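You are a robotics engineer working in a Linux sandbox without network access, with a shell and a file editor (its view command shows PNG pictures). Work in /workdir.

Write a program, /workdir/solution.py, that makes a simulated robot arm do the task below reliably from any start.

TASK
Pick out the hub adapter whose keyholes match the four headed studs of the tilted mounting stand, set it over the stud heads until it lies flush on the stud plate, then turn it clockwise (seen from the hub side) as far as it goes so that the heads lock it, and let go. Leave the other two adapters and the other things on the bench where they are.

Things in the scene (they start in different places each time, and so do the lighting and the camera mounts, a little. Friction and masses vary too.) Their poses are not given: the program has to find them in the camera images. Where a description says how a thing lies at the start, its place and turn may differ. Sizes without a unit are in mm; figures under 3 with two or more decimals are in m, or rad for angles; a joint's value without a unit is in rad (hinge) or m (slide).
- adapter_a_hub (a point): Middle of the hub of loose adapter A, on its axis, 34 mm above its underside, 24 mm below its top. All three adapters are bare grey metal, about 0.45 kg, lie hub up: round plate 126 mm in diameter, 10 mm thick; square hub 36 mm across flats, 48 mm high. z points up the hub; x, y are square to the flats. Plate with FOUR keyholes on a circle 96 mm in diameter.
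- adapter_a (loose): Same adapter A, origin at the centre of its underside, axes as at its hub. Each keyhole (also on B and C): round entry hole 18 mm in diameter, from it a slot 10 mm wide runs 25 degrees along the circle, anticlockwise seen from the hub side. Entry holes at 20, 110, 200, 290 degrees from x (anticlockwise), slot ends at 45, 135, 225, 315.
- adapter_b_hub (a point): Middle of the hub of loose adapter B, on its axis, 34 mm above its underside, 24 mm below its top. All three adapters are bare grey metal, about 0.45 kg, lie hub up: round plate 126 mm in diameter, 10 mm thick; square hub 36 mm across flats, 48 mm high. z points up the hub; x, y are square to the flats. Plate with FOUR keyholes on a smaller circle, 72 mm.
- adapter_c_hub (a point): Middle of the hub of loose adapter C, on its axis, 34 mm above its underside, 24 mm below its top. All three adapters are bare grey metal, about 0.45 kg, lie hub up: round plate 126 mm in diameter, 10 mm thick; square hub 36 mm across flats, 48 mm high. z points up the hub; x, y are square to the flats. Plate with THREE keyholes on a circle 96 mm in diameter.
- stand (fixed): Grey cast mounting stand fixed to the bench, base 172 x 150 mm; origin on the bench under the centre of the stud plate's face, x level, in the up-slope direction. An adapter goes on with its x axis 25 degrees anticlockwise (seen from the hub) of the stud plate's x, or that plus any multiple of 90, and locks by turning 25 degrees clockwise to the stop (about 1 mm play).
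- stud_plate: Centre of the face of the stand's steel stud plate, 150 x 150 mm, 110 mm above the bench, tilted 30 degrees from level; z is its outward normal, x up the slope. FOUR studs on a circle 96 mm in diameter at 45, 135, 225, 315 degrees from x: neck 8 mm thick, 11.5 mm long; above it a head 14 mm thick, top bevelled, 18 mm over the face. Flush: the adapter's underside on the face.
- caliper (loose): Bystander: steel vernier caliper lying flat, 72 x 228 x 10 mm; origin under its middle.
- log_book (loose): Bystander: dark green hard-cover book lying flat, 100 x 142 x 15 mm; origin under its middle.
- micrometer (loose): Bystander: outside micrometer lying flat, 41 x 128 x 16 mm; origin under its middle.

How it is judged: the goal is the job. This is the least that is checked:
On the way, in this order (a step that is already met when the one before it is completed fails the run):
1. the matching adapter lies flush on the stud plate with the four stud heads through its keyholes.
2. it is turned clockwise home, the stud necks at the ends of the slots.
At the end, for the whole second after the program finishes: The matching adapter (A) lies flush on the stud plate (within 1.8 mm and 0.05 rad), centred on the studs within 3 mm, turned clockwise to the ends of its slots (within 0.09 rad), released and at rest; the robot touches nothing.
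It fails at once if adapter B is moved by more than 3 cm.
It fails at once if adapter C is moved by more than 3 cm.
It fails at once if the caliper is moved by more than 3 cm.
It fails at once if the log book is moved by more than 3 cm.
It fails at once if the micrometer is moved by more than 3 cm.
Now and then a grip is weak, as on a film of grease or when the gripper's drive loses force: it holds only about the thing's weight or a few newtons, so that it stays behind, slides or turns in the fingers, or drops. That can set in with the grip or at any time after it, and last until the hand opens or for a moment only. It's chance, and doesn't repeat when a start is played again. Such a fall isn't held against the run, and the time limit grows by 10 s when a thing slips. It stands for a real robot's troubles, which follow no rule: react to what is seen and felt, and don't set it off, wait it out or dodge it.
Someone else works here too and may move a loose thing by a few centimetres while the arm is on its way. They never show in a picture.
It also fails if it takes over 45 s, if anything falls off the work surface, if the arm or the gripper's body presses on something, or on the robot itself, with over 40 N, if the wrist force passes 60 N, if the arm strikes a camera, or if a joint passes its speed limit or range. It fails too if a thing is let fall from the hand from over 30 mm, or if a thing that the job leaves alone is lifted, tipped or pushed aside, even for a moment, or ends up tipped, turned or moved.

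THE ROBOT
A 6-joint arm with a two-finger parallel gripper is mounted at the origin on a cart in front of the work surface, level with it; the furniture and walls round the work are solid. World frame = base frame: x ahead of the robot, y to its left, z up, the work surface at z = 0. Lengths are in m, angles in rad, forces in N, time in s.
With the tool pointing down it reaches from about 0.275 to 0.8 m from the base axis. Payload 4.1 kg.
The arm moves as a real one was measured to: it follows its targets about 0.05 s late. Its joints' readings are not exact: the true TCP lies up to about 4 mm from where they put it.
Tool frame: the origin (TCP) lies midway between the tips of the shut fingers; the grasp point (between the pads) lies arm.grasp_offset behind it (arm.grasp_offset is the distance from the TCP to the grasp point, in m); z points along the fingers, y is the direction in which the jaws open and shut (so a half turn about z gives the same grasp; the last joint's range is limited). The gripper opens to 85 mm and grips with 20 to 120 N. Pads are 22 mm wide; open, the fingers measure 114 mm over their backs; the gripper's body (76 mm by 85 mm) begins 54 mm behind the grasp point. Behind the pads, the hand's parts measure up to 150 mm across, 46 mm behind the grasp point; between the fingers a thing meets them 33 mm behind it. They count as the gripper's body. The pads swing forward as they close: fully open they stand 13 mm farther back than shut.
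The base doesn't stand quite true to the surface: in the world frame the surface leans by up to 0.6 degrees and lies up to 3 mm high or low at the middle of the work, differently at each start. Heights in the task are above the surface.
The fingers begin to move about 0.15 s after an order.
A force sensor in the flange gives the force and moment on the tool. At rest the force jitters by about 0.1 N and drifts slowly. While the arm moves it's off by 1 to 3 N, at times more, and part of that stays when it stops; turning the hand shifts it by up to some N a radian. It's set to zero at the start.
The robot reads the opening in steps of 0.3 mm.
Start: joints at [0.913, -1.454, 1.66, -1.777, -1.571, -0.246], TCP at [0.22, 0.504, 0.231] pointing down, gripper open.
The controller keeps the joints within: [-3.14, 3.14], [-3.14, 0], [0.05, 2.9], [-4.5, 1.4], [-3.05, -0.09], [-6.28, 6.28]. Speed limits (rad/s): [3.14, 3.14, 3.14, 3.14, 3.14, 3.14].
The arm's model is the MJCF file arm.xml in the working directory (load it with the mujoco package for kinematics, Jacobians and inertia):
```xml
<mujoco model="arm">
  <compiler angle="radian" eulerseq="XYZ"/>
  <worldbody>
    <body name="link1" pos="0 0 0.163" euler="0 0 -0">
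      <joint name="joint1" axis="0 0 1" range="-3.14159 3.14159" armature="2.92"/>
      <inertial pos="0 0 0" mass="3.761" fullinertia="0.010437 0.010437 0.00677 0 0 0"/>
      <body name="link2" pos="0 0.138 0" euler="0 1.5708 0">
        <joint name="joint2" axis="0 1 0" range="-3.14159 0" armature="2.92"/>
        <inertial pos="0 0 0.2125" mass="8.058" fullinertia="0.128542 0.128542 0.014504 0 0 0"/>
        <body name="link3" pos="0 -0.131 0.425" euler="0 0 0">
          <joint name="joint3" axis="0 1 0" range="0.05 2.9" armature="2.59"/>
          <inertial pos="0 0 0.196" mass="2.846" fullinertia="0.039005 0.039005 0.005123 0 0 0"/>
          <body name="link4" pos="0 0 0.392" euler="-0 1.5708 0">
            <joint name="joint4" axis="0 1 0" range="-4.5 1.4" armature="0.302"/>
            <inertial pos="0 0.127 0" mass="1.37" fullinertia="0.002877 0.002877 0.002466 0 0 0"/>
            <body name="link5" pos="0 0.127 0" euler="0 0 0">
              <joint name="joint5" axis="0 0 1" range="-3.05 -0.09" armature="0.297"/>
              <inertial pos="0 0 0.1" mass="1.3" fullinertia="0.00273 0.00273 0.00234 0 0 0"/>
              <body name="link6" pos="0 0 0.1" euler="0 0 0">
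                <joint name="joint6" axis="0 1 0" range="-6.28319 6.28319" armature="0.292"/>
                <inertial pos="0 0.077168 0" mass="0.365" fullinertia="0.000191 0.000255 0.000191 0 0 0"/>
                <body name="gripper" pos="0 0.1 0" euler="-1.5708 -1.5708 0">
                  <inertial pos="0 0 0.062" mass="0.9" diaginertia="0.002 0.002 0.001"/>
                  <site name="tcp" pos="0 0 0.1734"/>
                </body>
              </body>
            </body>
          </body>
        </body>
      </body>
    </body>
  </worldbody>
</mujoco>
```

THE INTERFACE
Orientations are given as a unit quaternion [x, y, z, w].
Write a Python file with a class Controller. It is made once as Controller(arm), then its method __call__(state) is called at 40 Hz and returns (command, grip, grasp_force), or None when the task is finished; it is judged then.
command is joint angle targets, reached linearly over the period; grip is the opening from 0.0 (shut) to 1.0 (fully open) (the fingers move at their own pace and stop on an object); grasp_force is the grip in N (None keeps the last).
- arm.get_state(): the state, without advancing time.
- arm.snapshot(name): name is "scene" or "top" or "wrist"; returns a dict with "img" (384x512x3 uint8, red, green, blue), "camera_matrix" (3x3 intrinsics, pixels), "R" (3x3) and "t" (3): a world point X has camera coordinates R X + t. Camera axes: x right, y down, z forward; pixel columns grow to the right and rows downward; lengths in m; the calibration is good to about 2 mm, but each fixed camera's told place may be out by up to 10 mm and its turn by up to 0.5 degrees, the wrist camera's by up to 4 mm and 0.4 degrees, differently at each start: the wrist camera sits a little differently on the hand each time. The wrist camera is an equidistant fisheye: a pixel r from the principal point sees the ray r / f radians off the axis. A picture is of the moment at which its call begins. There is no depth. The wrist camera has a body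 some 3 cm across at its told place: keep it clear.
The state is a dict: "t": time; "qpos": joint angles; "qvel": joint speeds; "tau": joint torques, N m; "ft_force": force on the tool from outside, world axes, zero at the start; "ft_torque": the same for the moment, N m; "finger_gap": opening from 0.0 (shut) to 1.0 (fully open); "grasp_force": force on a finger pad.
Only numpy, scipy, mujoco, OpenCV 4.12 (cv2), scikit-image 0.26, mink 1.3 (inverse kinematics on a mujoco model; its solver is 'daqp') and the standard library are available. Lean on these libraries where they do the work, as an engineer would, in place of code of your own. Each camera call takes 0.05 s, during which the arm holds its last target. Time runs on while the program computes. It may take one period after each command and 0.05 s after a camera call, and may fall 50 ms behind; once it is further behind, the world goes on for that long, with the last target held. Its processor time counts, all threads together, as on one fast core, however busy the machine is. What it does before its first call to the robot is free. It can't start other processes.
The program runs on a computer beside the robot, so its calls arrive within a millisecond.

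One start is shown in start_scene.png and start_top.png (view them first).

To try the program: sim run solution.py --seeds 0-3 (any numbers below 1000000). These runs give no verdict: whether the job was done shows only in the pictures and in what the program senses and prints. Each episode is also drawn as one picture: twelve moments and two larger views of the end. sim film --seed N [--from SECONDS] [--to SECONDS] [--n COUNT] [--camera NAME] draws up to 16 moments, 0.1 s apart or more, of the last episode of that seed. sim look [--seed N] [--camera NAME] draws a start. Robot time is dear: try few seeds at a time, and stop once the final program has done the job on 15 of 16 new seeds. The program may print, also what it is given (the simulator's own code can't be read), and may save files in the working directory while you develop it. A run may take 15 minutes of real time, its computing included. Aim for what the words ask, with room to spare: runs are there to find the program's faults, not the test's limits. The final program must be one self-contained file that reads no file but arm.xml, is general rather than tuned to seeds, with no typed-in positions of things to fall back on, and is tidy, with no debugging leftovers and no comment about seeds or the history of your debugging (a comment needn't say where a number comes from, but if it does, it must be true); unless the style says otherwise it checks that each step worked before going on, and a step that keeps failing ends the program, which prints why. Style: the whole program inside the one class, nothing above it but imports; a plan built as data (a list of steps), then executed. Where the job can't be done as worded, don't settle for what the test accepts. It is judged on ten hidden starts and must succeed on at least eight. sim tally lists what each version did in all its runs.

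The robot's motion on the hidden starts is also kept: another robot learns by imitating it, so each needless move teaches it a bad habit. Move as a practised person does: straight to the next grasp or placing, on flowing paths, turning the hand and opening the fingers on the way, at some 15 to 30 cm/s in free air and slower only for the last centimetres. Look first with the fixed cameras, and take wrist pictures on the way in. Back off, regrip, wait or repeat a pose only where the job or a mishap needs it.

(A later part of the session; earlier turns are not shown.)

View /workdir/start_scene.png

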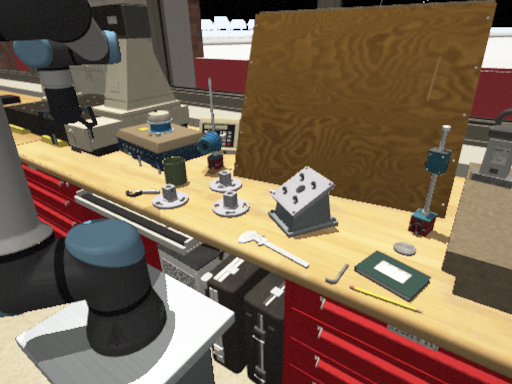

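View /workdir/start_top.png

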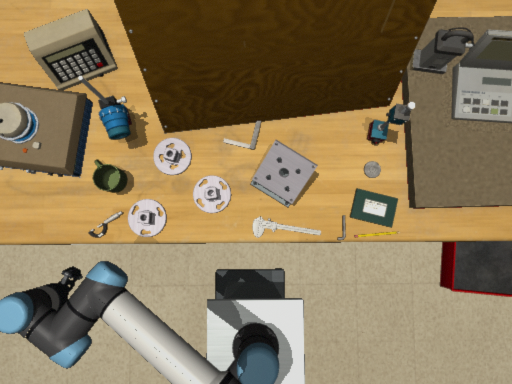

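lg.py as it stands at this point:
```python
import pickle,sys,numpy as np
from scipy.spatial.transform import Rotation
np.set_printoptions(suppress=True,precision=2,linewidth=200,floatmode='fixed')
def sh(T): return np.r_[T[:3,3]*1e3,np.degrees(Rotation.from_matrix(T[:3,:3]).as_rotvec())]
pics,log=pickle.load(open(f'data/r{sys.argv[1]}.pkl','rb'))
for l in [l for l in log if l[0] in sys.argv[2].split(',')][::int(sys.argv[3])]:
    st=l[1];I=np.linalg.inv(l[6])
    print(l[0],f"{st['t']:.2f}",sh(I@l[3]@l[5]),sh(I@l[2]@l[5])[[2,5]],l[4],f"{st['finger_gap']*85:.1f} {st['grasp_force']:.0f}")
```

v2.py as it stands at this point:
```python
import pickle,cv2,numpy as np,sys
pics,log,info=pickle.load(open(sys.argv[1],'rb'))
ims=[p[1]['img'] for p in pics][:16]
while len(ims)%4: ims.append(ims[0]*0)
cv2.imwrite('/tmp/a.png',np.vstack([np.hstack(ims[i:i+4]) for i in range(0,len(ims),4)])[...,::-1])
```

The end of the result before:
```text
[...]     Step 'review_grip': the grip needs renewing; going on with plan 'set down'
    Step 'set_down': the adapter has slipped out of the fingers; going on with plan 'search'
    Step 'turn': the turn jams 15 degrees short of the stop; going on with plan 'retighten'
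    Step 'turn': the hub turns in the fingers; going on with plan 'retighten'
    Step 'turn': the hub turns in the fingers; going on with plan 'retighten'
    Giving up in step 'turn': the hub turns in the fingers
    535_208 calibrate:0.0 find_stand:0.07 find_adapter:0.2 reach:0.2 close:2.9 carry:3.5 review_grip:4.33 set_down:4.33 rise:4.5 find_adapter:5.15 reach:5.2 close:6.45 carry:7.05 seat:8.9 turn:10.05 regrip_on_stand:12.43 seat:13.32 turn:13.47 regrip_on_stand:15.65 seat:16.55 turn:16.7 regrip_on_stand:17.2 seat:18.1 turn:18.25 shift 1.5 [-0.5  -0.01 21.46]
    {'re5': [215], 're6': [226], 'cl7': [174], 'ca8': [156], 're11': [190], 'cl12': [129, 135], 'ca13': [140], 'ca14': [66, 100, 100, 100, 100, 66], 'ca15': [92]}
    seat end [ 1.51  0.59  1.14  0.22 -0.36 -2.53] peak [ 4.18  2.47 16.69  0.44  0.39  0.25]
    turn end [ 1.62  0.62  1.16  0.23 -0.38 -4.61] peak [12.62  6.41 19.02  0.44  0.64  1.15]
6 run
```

```bash
cd /workdir; cat > vw.py <<'E'
import pickle,cv2,numpy as np,sys
ims=[]
for a in sys.argv[1:]:
    k,idx=a.split(':');pics,log=pickle.load(open(f'data/r{k}.pkl','rb'))
    for i in idx.split(','):
        p=pics[int(i)-1 if int(i)>0 else int(i)];im=p[1]['img'].copy();cv2.putText(im,f'{k} {i} {p[0]}',(5,15),0,.5,(255,255,255));ims.append(im)
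while len(ims)%4: ims.append(ims[0]*0)
cv2.imwrite('/tmp/a.png',np.vstack([np.hstack(ims[i:i+4]) for i in range(0,len(ims),4)])[...,::-1])
E
python vw.py 535_208:11,12,13,14,15,-1 442_280:1,12,13 430_313:12,13,14; python lg.py 535_208 seat,turn,regrip_on_stand 4 | cut -c1-170 | head -75; sim tally | tail -2
```

View /tmp/a.png

```text
seat 8.90 [-0.56  0.17 28.15 -0.16  0.16 24.98] [27.25 25.00] [0.00 0.00 0.00 0.00 0.00 0.00] 35.0 81
seat 9.00 [-0.62 -0.08 25.83  0.00  0.10 25.00] [24.25 25.00] [0.00 0.00 0.00 0.00 0.00 0.00] 35.0 81
seat 9.10 [-0.61 -0.06 22.82  0.01  0.09 25.00] [21.00 25.00] [-0.22 -0.35 -0.03  0.09 -0.06 -0.00] 35.0 81
seat 9.20 [-0.61 -0.03 19.55  0.01  0.09 25.01] [17.70 25.00] [-0.60 -0.13 -0.35  0.04 -0.12 -0.01] 35.0 81
seat 9.30 [-0.61 -0.03 16.21  0.01  0.09 25.01] [14.33 25.00] [-0.36 -0.38 -0.44  0.09 -0.08  0.01] 35.0 81
seat 9.40 [-0.62 -0.03 12.84  0.01  0.09 25.01] [10.98 25.00] [-0.41  0.02  0.06  0.01 -0.09  0.01] 35.0 81
seat 9.50 [-0.62 -0.04  9.52  0.01  0.09 25.01] [ 7.69 25.00] [-0.11 -0.37 -0.25  0.09 -0.02  0.01] 35.0 81
seat 9.60 [-0.62 -0.03  6.21  0.01  0.09 25.01] [ 4.38 25.00] [ 0.25 -0.20  0.18  0.05  0.03  0.01] 35.0 81
seat 9.70 [-0.64 -0.05  3.20  0.01  0.10 25.01] [ 2.56 25.00] [ 0.35 -0.45 -0.54  0.11  0.06  0.00] 35.0 81
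seat 9.80 [-0.21  0.05  2.24  0.01  0.02 25.00] [ 2.23 25.00] [-0.98 -0.30  8.98  0.12 -0.38  0.01] 35.0 82
seat 9.90 [-0.07  0.10  2.24  0.01 -0.02 25.01] [ 2.11 25.00] [-1.01  0.06  7.90  0.02 -0.32  0.02] 35.0 82
seat 10.00 [-0.03  0.11  2.18  0.02 -0.04 25.01] [ 2.00 25.00] [-1.21 -0.14  8.69  0.06 -0.34  0.02] 35.0 82
turn 10.10 [ 0.01  0.13  2.12  0.02 -0.06 24.95] [ 1.97 24.46] [-1.15  0.38  9.29  0.11 -0.38  0.07] 35.0 82
turn 10.20 [ 0.01  0.24  2.13  0.04 -0.09 23.93] [ 1.96 22.49] [-0.54  1.11  7.67  0.07 -0.47  0.07] 35.0 82
turn 10.30 [-0.41  0.33  2.04  0.06 -0.07 21.67] [ 2.08 20.61] [-10.39   1.11  17.60   0.16  -0.08   0.72] 35.0 83
turn 10.40 [-0.92 -0.04  2.15  0.03 -0.03 20.58] [ 2.30 20.04] [-8.58 -0.20 13.03 -0.00 -0.08  0.63] 35.0 83
turn 10.50 [-1.09 -0.17  2.22  0.03 -0.03 19.98] [ 2.28 19.94] [-1.75 -0.60  3.47  0.03  0.05  0.52] 35.0 82
turn 10.60 [-1.04 -0.17  1.95  0.04 -0.04 19.77] [ 1.85 18.98] [-0.22 -0.83  4.75  0.17  0.01  0.48] 35.6 33
turn 10.70 [-0.80 -0.05  1.75  0.05 -0.08 18.57] [ 1.71 17.75] [ 2.22  0.08  3.88  0.05 -0.06  0.60] 35.9 30
turn 10.80 [-0.65 -0.03  1.64  0.05 -0.10 17.44] [ 1.50 16.74] [ 1.79  0.25  4.04  0.05 -0.20  0.64] 36.1 30
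turn 10.90 [-0.62 -0.03  1.49  0.05 -0.10 16.49] [ 1.38 15.88] [ 2.06  0.15  4.23  0.06 -0.14  0.67] 36.4 30
turn 11.00 [-0.59 -0.03  1.39  0.05 -0.10 15.65] [ 1.27 15.09] [ 2.23  0.33  4.52  0.00 -0.12  0.69] 36.7 30
turn 11.10 [-0.75 -0.04  1.22  0.05 -0.08 14.90] [ 0.86 14.61] [ 1.86  0.31 -1.50 -0.03 -0.40  1.15] 35.9 79
turn 11.20 [-0.83 -0.15  0.71  0.03 -0.09 14.77] [ 0.70 14.74] [-6.67 -1.04 16.33  0.07 -0.10  0.84] 35.9 78
turn 11.30 [-0.86 -0.17  0.77  0.04 -0.11 14.64] [ 0.70 14.58] [-1.49 -1.08  6.98 -0.02 -0.38  0.99] 35.9 79
turn 11.40 [-0.85 -0.18  0.75  0.04 -0.13 14.70] [ 0.68 14.59] [-2.16 -0.89  7.99 -0.04 -0.36  0.83] 35.9 78
turn 11.50 [-0.83 -0.19  0.75  0.04 -0.15 14.60] [ 0.68 14.64] [-2.27 -1.21  8.06 -0.02 -0.40  1.00] 35.9 79
turn 11.60 [-0.82 -0.17  0.75  0.04 -0.17 14.70] [ 0.66 14.50] [-1.75 -1.03  7.90  0.01 -0.38  0.81] 35.9 78
turn 11.70 [-0.80 -0.17  0.75  0.05 -0.20 14.59] [ 0.65 14.67] [-1.71 -1.35  7.90  0.04 -0.36  0.97] 35.9 79
turn 11.80 [-0.79 -0.18  0.74  0.05 -0.22 14.66] [ 0.64 14.48] [-1.82 -1.51  8.33  0.07 -0.37  0.88] 35.9 78
turn 11.90 [-0.78 -0.18  0.73  0.05 -0.24 14.62] [ 0.63 14.65] [-1.27 -1.46  7.99  0.04 -0.28  0.90] 35.9 79
turn 12.00 [-0.78 -0.19  0.73  0.05 -0.25 14.60] [ 0.62 14.51] [-1.51 -1.25  8.28 -0.02 -0.29  0.95] 35.9 79
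turn 12.10 [-0.77 -0.18  0.73  0.05 -0.26 14.66] [ 0.62 14.61] [-1.35 -1.28  7.92  0.00 -0.27  0.85] 35.9 78
turn 12.20 [-0.76 -0.19  0.73  0.05 -0.26 14.55] [ 0.62 14.54] [-1.51 -1.37  8.64 -0.02 -0.25  1.03] 35.9 80
turn 12.30 [-0.76 -0.19  0.73  0.05 -0.27 14.66] [ 0.62 14.52] [-1.46 -1.57  8.38  0.03 -0.29  0.81] 35.9 78
turn 12.40 [-0.76 -0.20  0.73  0.05 -0.27 14.53] [ 0.62 14.60] [-1.37 -1.44  8.56 -0.03 -0.25  1.02] 35.9 80
regrip_on_stand 12.50 [-0.76 -0.21  0.73  0.05 -0.28 14.65] [ 0.62 14.60] [-1.37 -1.44  8.56 -0.03 -0.25  1.02] 35.9 78
regrip_on_stand 12.60 [-0.71 -0.19  0.70  0.05 -0.28 14.63] [ 0.62 14.60] [-1.37 -1.44  8.56 -0.03 -0.25  1.02] 38.3 0
regrip_on_stand 12.70 [-0.71 -0.22  0.63  0.06 -0.27 14.60] [ 0.62 14.60] [-1.37 -1.44  8.56 -0.03 -0.25  1.02] 52.6 0
regrip_on_stand 12.80 [-0.71 -0.23  0.62  0.06 -0.27 14.60] [ 0.62 14.60] [-1.37 -1.44  8.56 -0.03 -0.25  1.02] 59.4 0
regrip_on_stand 12.90 [-0.71 -0.23  0.62  0.06 -0.27 14.60] [ 0.62 14.60] [-1.37 -1.44  8.56 -0.03 -0.25  1.02] 59.4 0
regrip_on_stand 13.00 [-0.71 -0.23  0.62  0.06 -0.27 14.60] [ 0.62 14.60] [-1.37 -1.44  8.56 -0.03 -0.25  1.02] 53.6 0
regrip_on_stand 13.10 [-0.55  0.20  0.77  0.12 -0.31 14.61] [ 0.62 14.60] [-1.37 -1.44  8.56 -0.03 -0.25  1.02] 39.1 20
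regrip_on_stand 13.20 [-0.17  0.17  1.26  0.11 -0.37 15.01] [ 0.92 15.75] [-0.65  0.55  7.42  0.45 -0.10 -0.04] 37.2 75
regrip_on_stand 13.30 [-0.26  0.16  1.31  0.14 -0.35 16.14] [ 1.01 16.90] [ 2.97  2.27  1.51  0.32 -0.24 -0.09] 37.2 76
seat 13.40 [-0.03  0.24  1.17  0.16 -0.38 16.87] [ 0.51 16.90] [-1.06  2.05 15.61  0.44  0.05 -0.16] 37.2 77
turn 13.50 [ 0.06  0.26  1.22  0.18 -0.39 16.89] [ 0.61 16.63] [ 0.25  2.20 10.79  0.31 -0.04 -0.14] 37.2 78
turn 13.60 [-0.04  0.15  1.23  0.19 -0.37 16.21] [ 0.69 15.02] [-1.81  0.62 11.53  0.30 -0.03  0.07] 37.2 79
turn 13.70 [-0.13  0.10  1.26  0.19 -0.35 14.13] [ 0.76 12.20] [-1.49  0.64 11.19  0.13  0.14  0.05] 37.2 79
turn 13.80 [ 0.40 -0.15  1.37  0.17 -0.41 11.33] [0.60 9.96] [ 6.84 -2.45  3.61 -0.10 -0.40  0.37] 37.2 82
turn 13.90 [ 1.04  0.09  1.37  0.21 -0.49  9.40] [0.46 8.34] [ 9.27  1.89  4.54  0.18 -0.56  0.47] 37.2 84
turn 14.00 [ 1.35  0.59  1.35  0.29 -0.55  7.82] [0.37 6.59] [ 8.67  6.14  5.91  0.42 -0.46  0.34] 37.2 82
turn 14.10 [ 1.59  0.90  1.34  0.34 -0.59  5.99] [0.34 4.79] [ 8.38  5.68  6.93  0.40 -0.49  0.40] 37.2 83
turn 14.20 [ 1.94  0.97  1.36  0.36 -0.63  4.13] [0.30 2.77] [ 7.93  5.11  7.24  0.17 -0.45  0.22] 37.2 81
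turn 14.30 [ 2.12  0.91  1.30  0.34 -0.64  2.28] [0.30 1.46] [ 6.75  3.45  8.67  0.10 -0.27  0.18] 37.2 81
turn 14.40 [ 2.21  0.86  1.27  0.33 -0.62  1.20] [0.32 0.76] [ 5.80  3.39  9.77 -0.12 -0.12  0.15] 37.2 81
turn 14.50 [ 2.26  0.86  1.25  0.33 -0.61  0.62] [0.36 0.30] [ 4.80  3.22  9.82 -0.24 -0.07  0.13] 37.2 81
turn 14.60 [ 2.28  0.84  1.24  0.32 -0.59  0.16] [ 0.39 -0.15] [ 4.31  2.59  9.21 -0.26 -0.01  0.11] 37.2 81
turn 14.70 [ 2.30  0.83  1.24  0.31 -0.58 -0.30] [ 0.43 -0.61] [ 3.78  1.85  9.45 -0.21  0.02  0.11] 37.2 80
turn 14.80 [ 2.31  0.80  1.24  0.31 -0.57 -0.76] [ 0.47 -1.07] [ 3.57  1.41  9.53 -0.19  0.06  0.11] 37.2 80
turn 14.90 [ 2.32  0.76  1.25  0.30 -0.56 -1.22] [ 0.51 -1.53] [ 3.10  1.19  9.57 -0.24 -0.00  0.11] 37.2 80
turn 15.00 [ 2.34  0.71  1.25  0.30 -0.55 -1.68] [ 0.54 -1.99] [ 3.23  1.14  9.28 -0.33  0.06  0.11] 37.2 80
turn 15.10 [ 2.35  0.66  1.25  0.29 -0.55 -2.14] [ 0.57 -2.45] [ 2.97  0.41  9.54 -0.27  0.06  0.10] 37.2 80
turn 15.20 [ 2.35  0.62  1.24  0.28 -0.54 -2.60] [ 0.59 -2.90] [ 2.59  0.33  8.57 -0.31  0.00  0.09] 37.2 80
turn 15.30 [ 2.36  0.59  1.24  0.26 -0.53 -3.06] [ 0.60 -3.36] [ 2.93  0.50  8.91 -0.40  0.10  0.10] 37.2 80
turn 15.40 [ 2.37  0.56  1.24  0.24 -0.53 -3.52] [ 0.62 -3.82] [ 2.62 -0.07  8.89 -0.32  0.05  0.10] 37.2 80
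turn 15.50 [ 2.40  0.53  1.25  0.24 -0.53 -3.98] [ 0.63 -4.28] [ 2.67 -0.38  8.78 -0.29  0.09  0.10] 37.2 80
turn 15.60 [ 2.41  0.51  1.25  0.23 -0.52 -4.44] [ 0.64 -4.74] [ 2.57 -0.87  8.49 -0.23  0.06  0.10] 37.2 80
regrip_on_stand 15.70 [ 2.42  0.49  1.25  0.23 -0.52 -4.83] [ 0.64 -4.85] [ 2.68 -1.19  8.52 -0.18  0.09  0.11] 37.2 80
regrip_on_stand 15.80 [ 2.42  0.49  1.25  0.23 -0.52 -4.86] [ 0.64 -4.85] [ 2.68 -1.19  8.52 -0.18  0.09  0.11] 37.2 80
regrip_on_stand 15.90 [ 1.59  0.56  0.73  0.24 -0.40 -4.85] [ 0.64 -4.85] [ 2.68 -1.19  8.52 -0.18  0.09  0.11] 50.4 0
regrip_on_stand 16.00 [ 1.51  0.56  0.65  0.24 -0.39 -4.85] [ 0.64 -4.85] [ 2.68 -1.19  8.52 -0.18  0.09  0.11] 59.4 0
regrip_on_stand 16.10 [ 1.51  0.56  0.64  0.24 -0.39 -4.85] [ 0.64 -4.85] [ 2.68 -1.19  8.52 -0.18  0.09  0.11] 59.4 0
regrip_on_stand 16.20 [ 1.50  0.57  0.64  0.24 -0.39 -4.85] [ 0.64 -4.85] [ 2.68 -1.19  8.52 -0.18  0.09  0.11] 57.2 0
regrip_on_stand 16.30 [ 1.50  0.57  0.64  0.24 -0.39 -4.85] [ 0.64 -4.85] [ 2.68 -1.19  8.52 -0.18  0.09  0.11] 42.7 0
version 6, dev.py: 6 runs, on seeds 8-13; peak wrist force 18 N, highest fall 95 mm, largest shift of a thing to be left alone 11 mm
The program as it stands hasn't run.
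```

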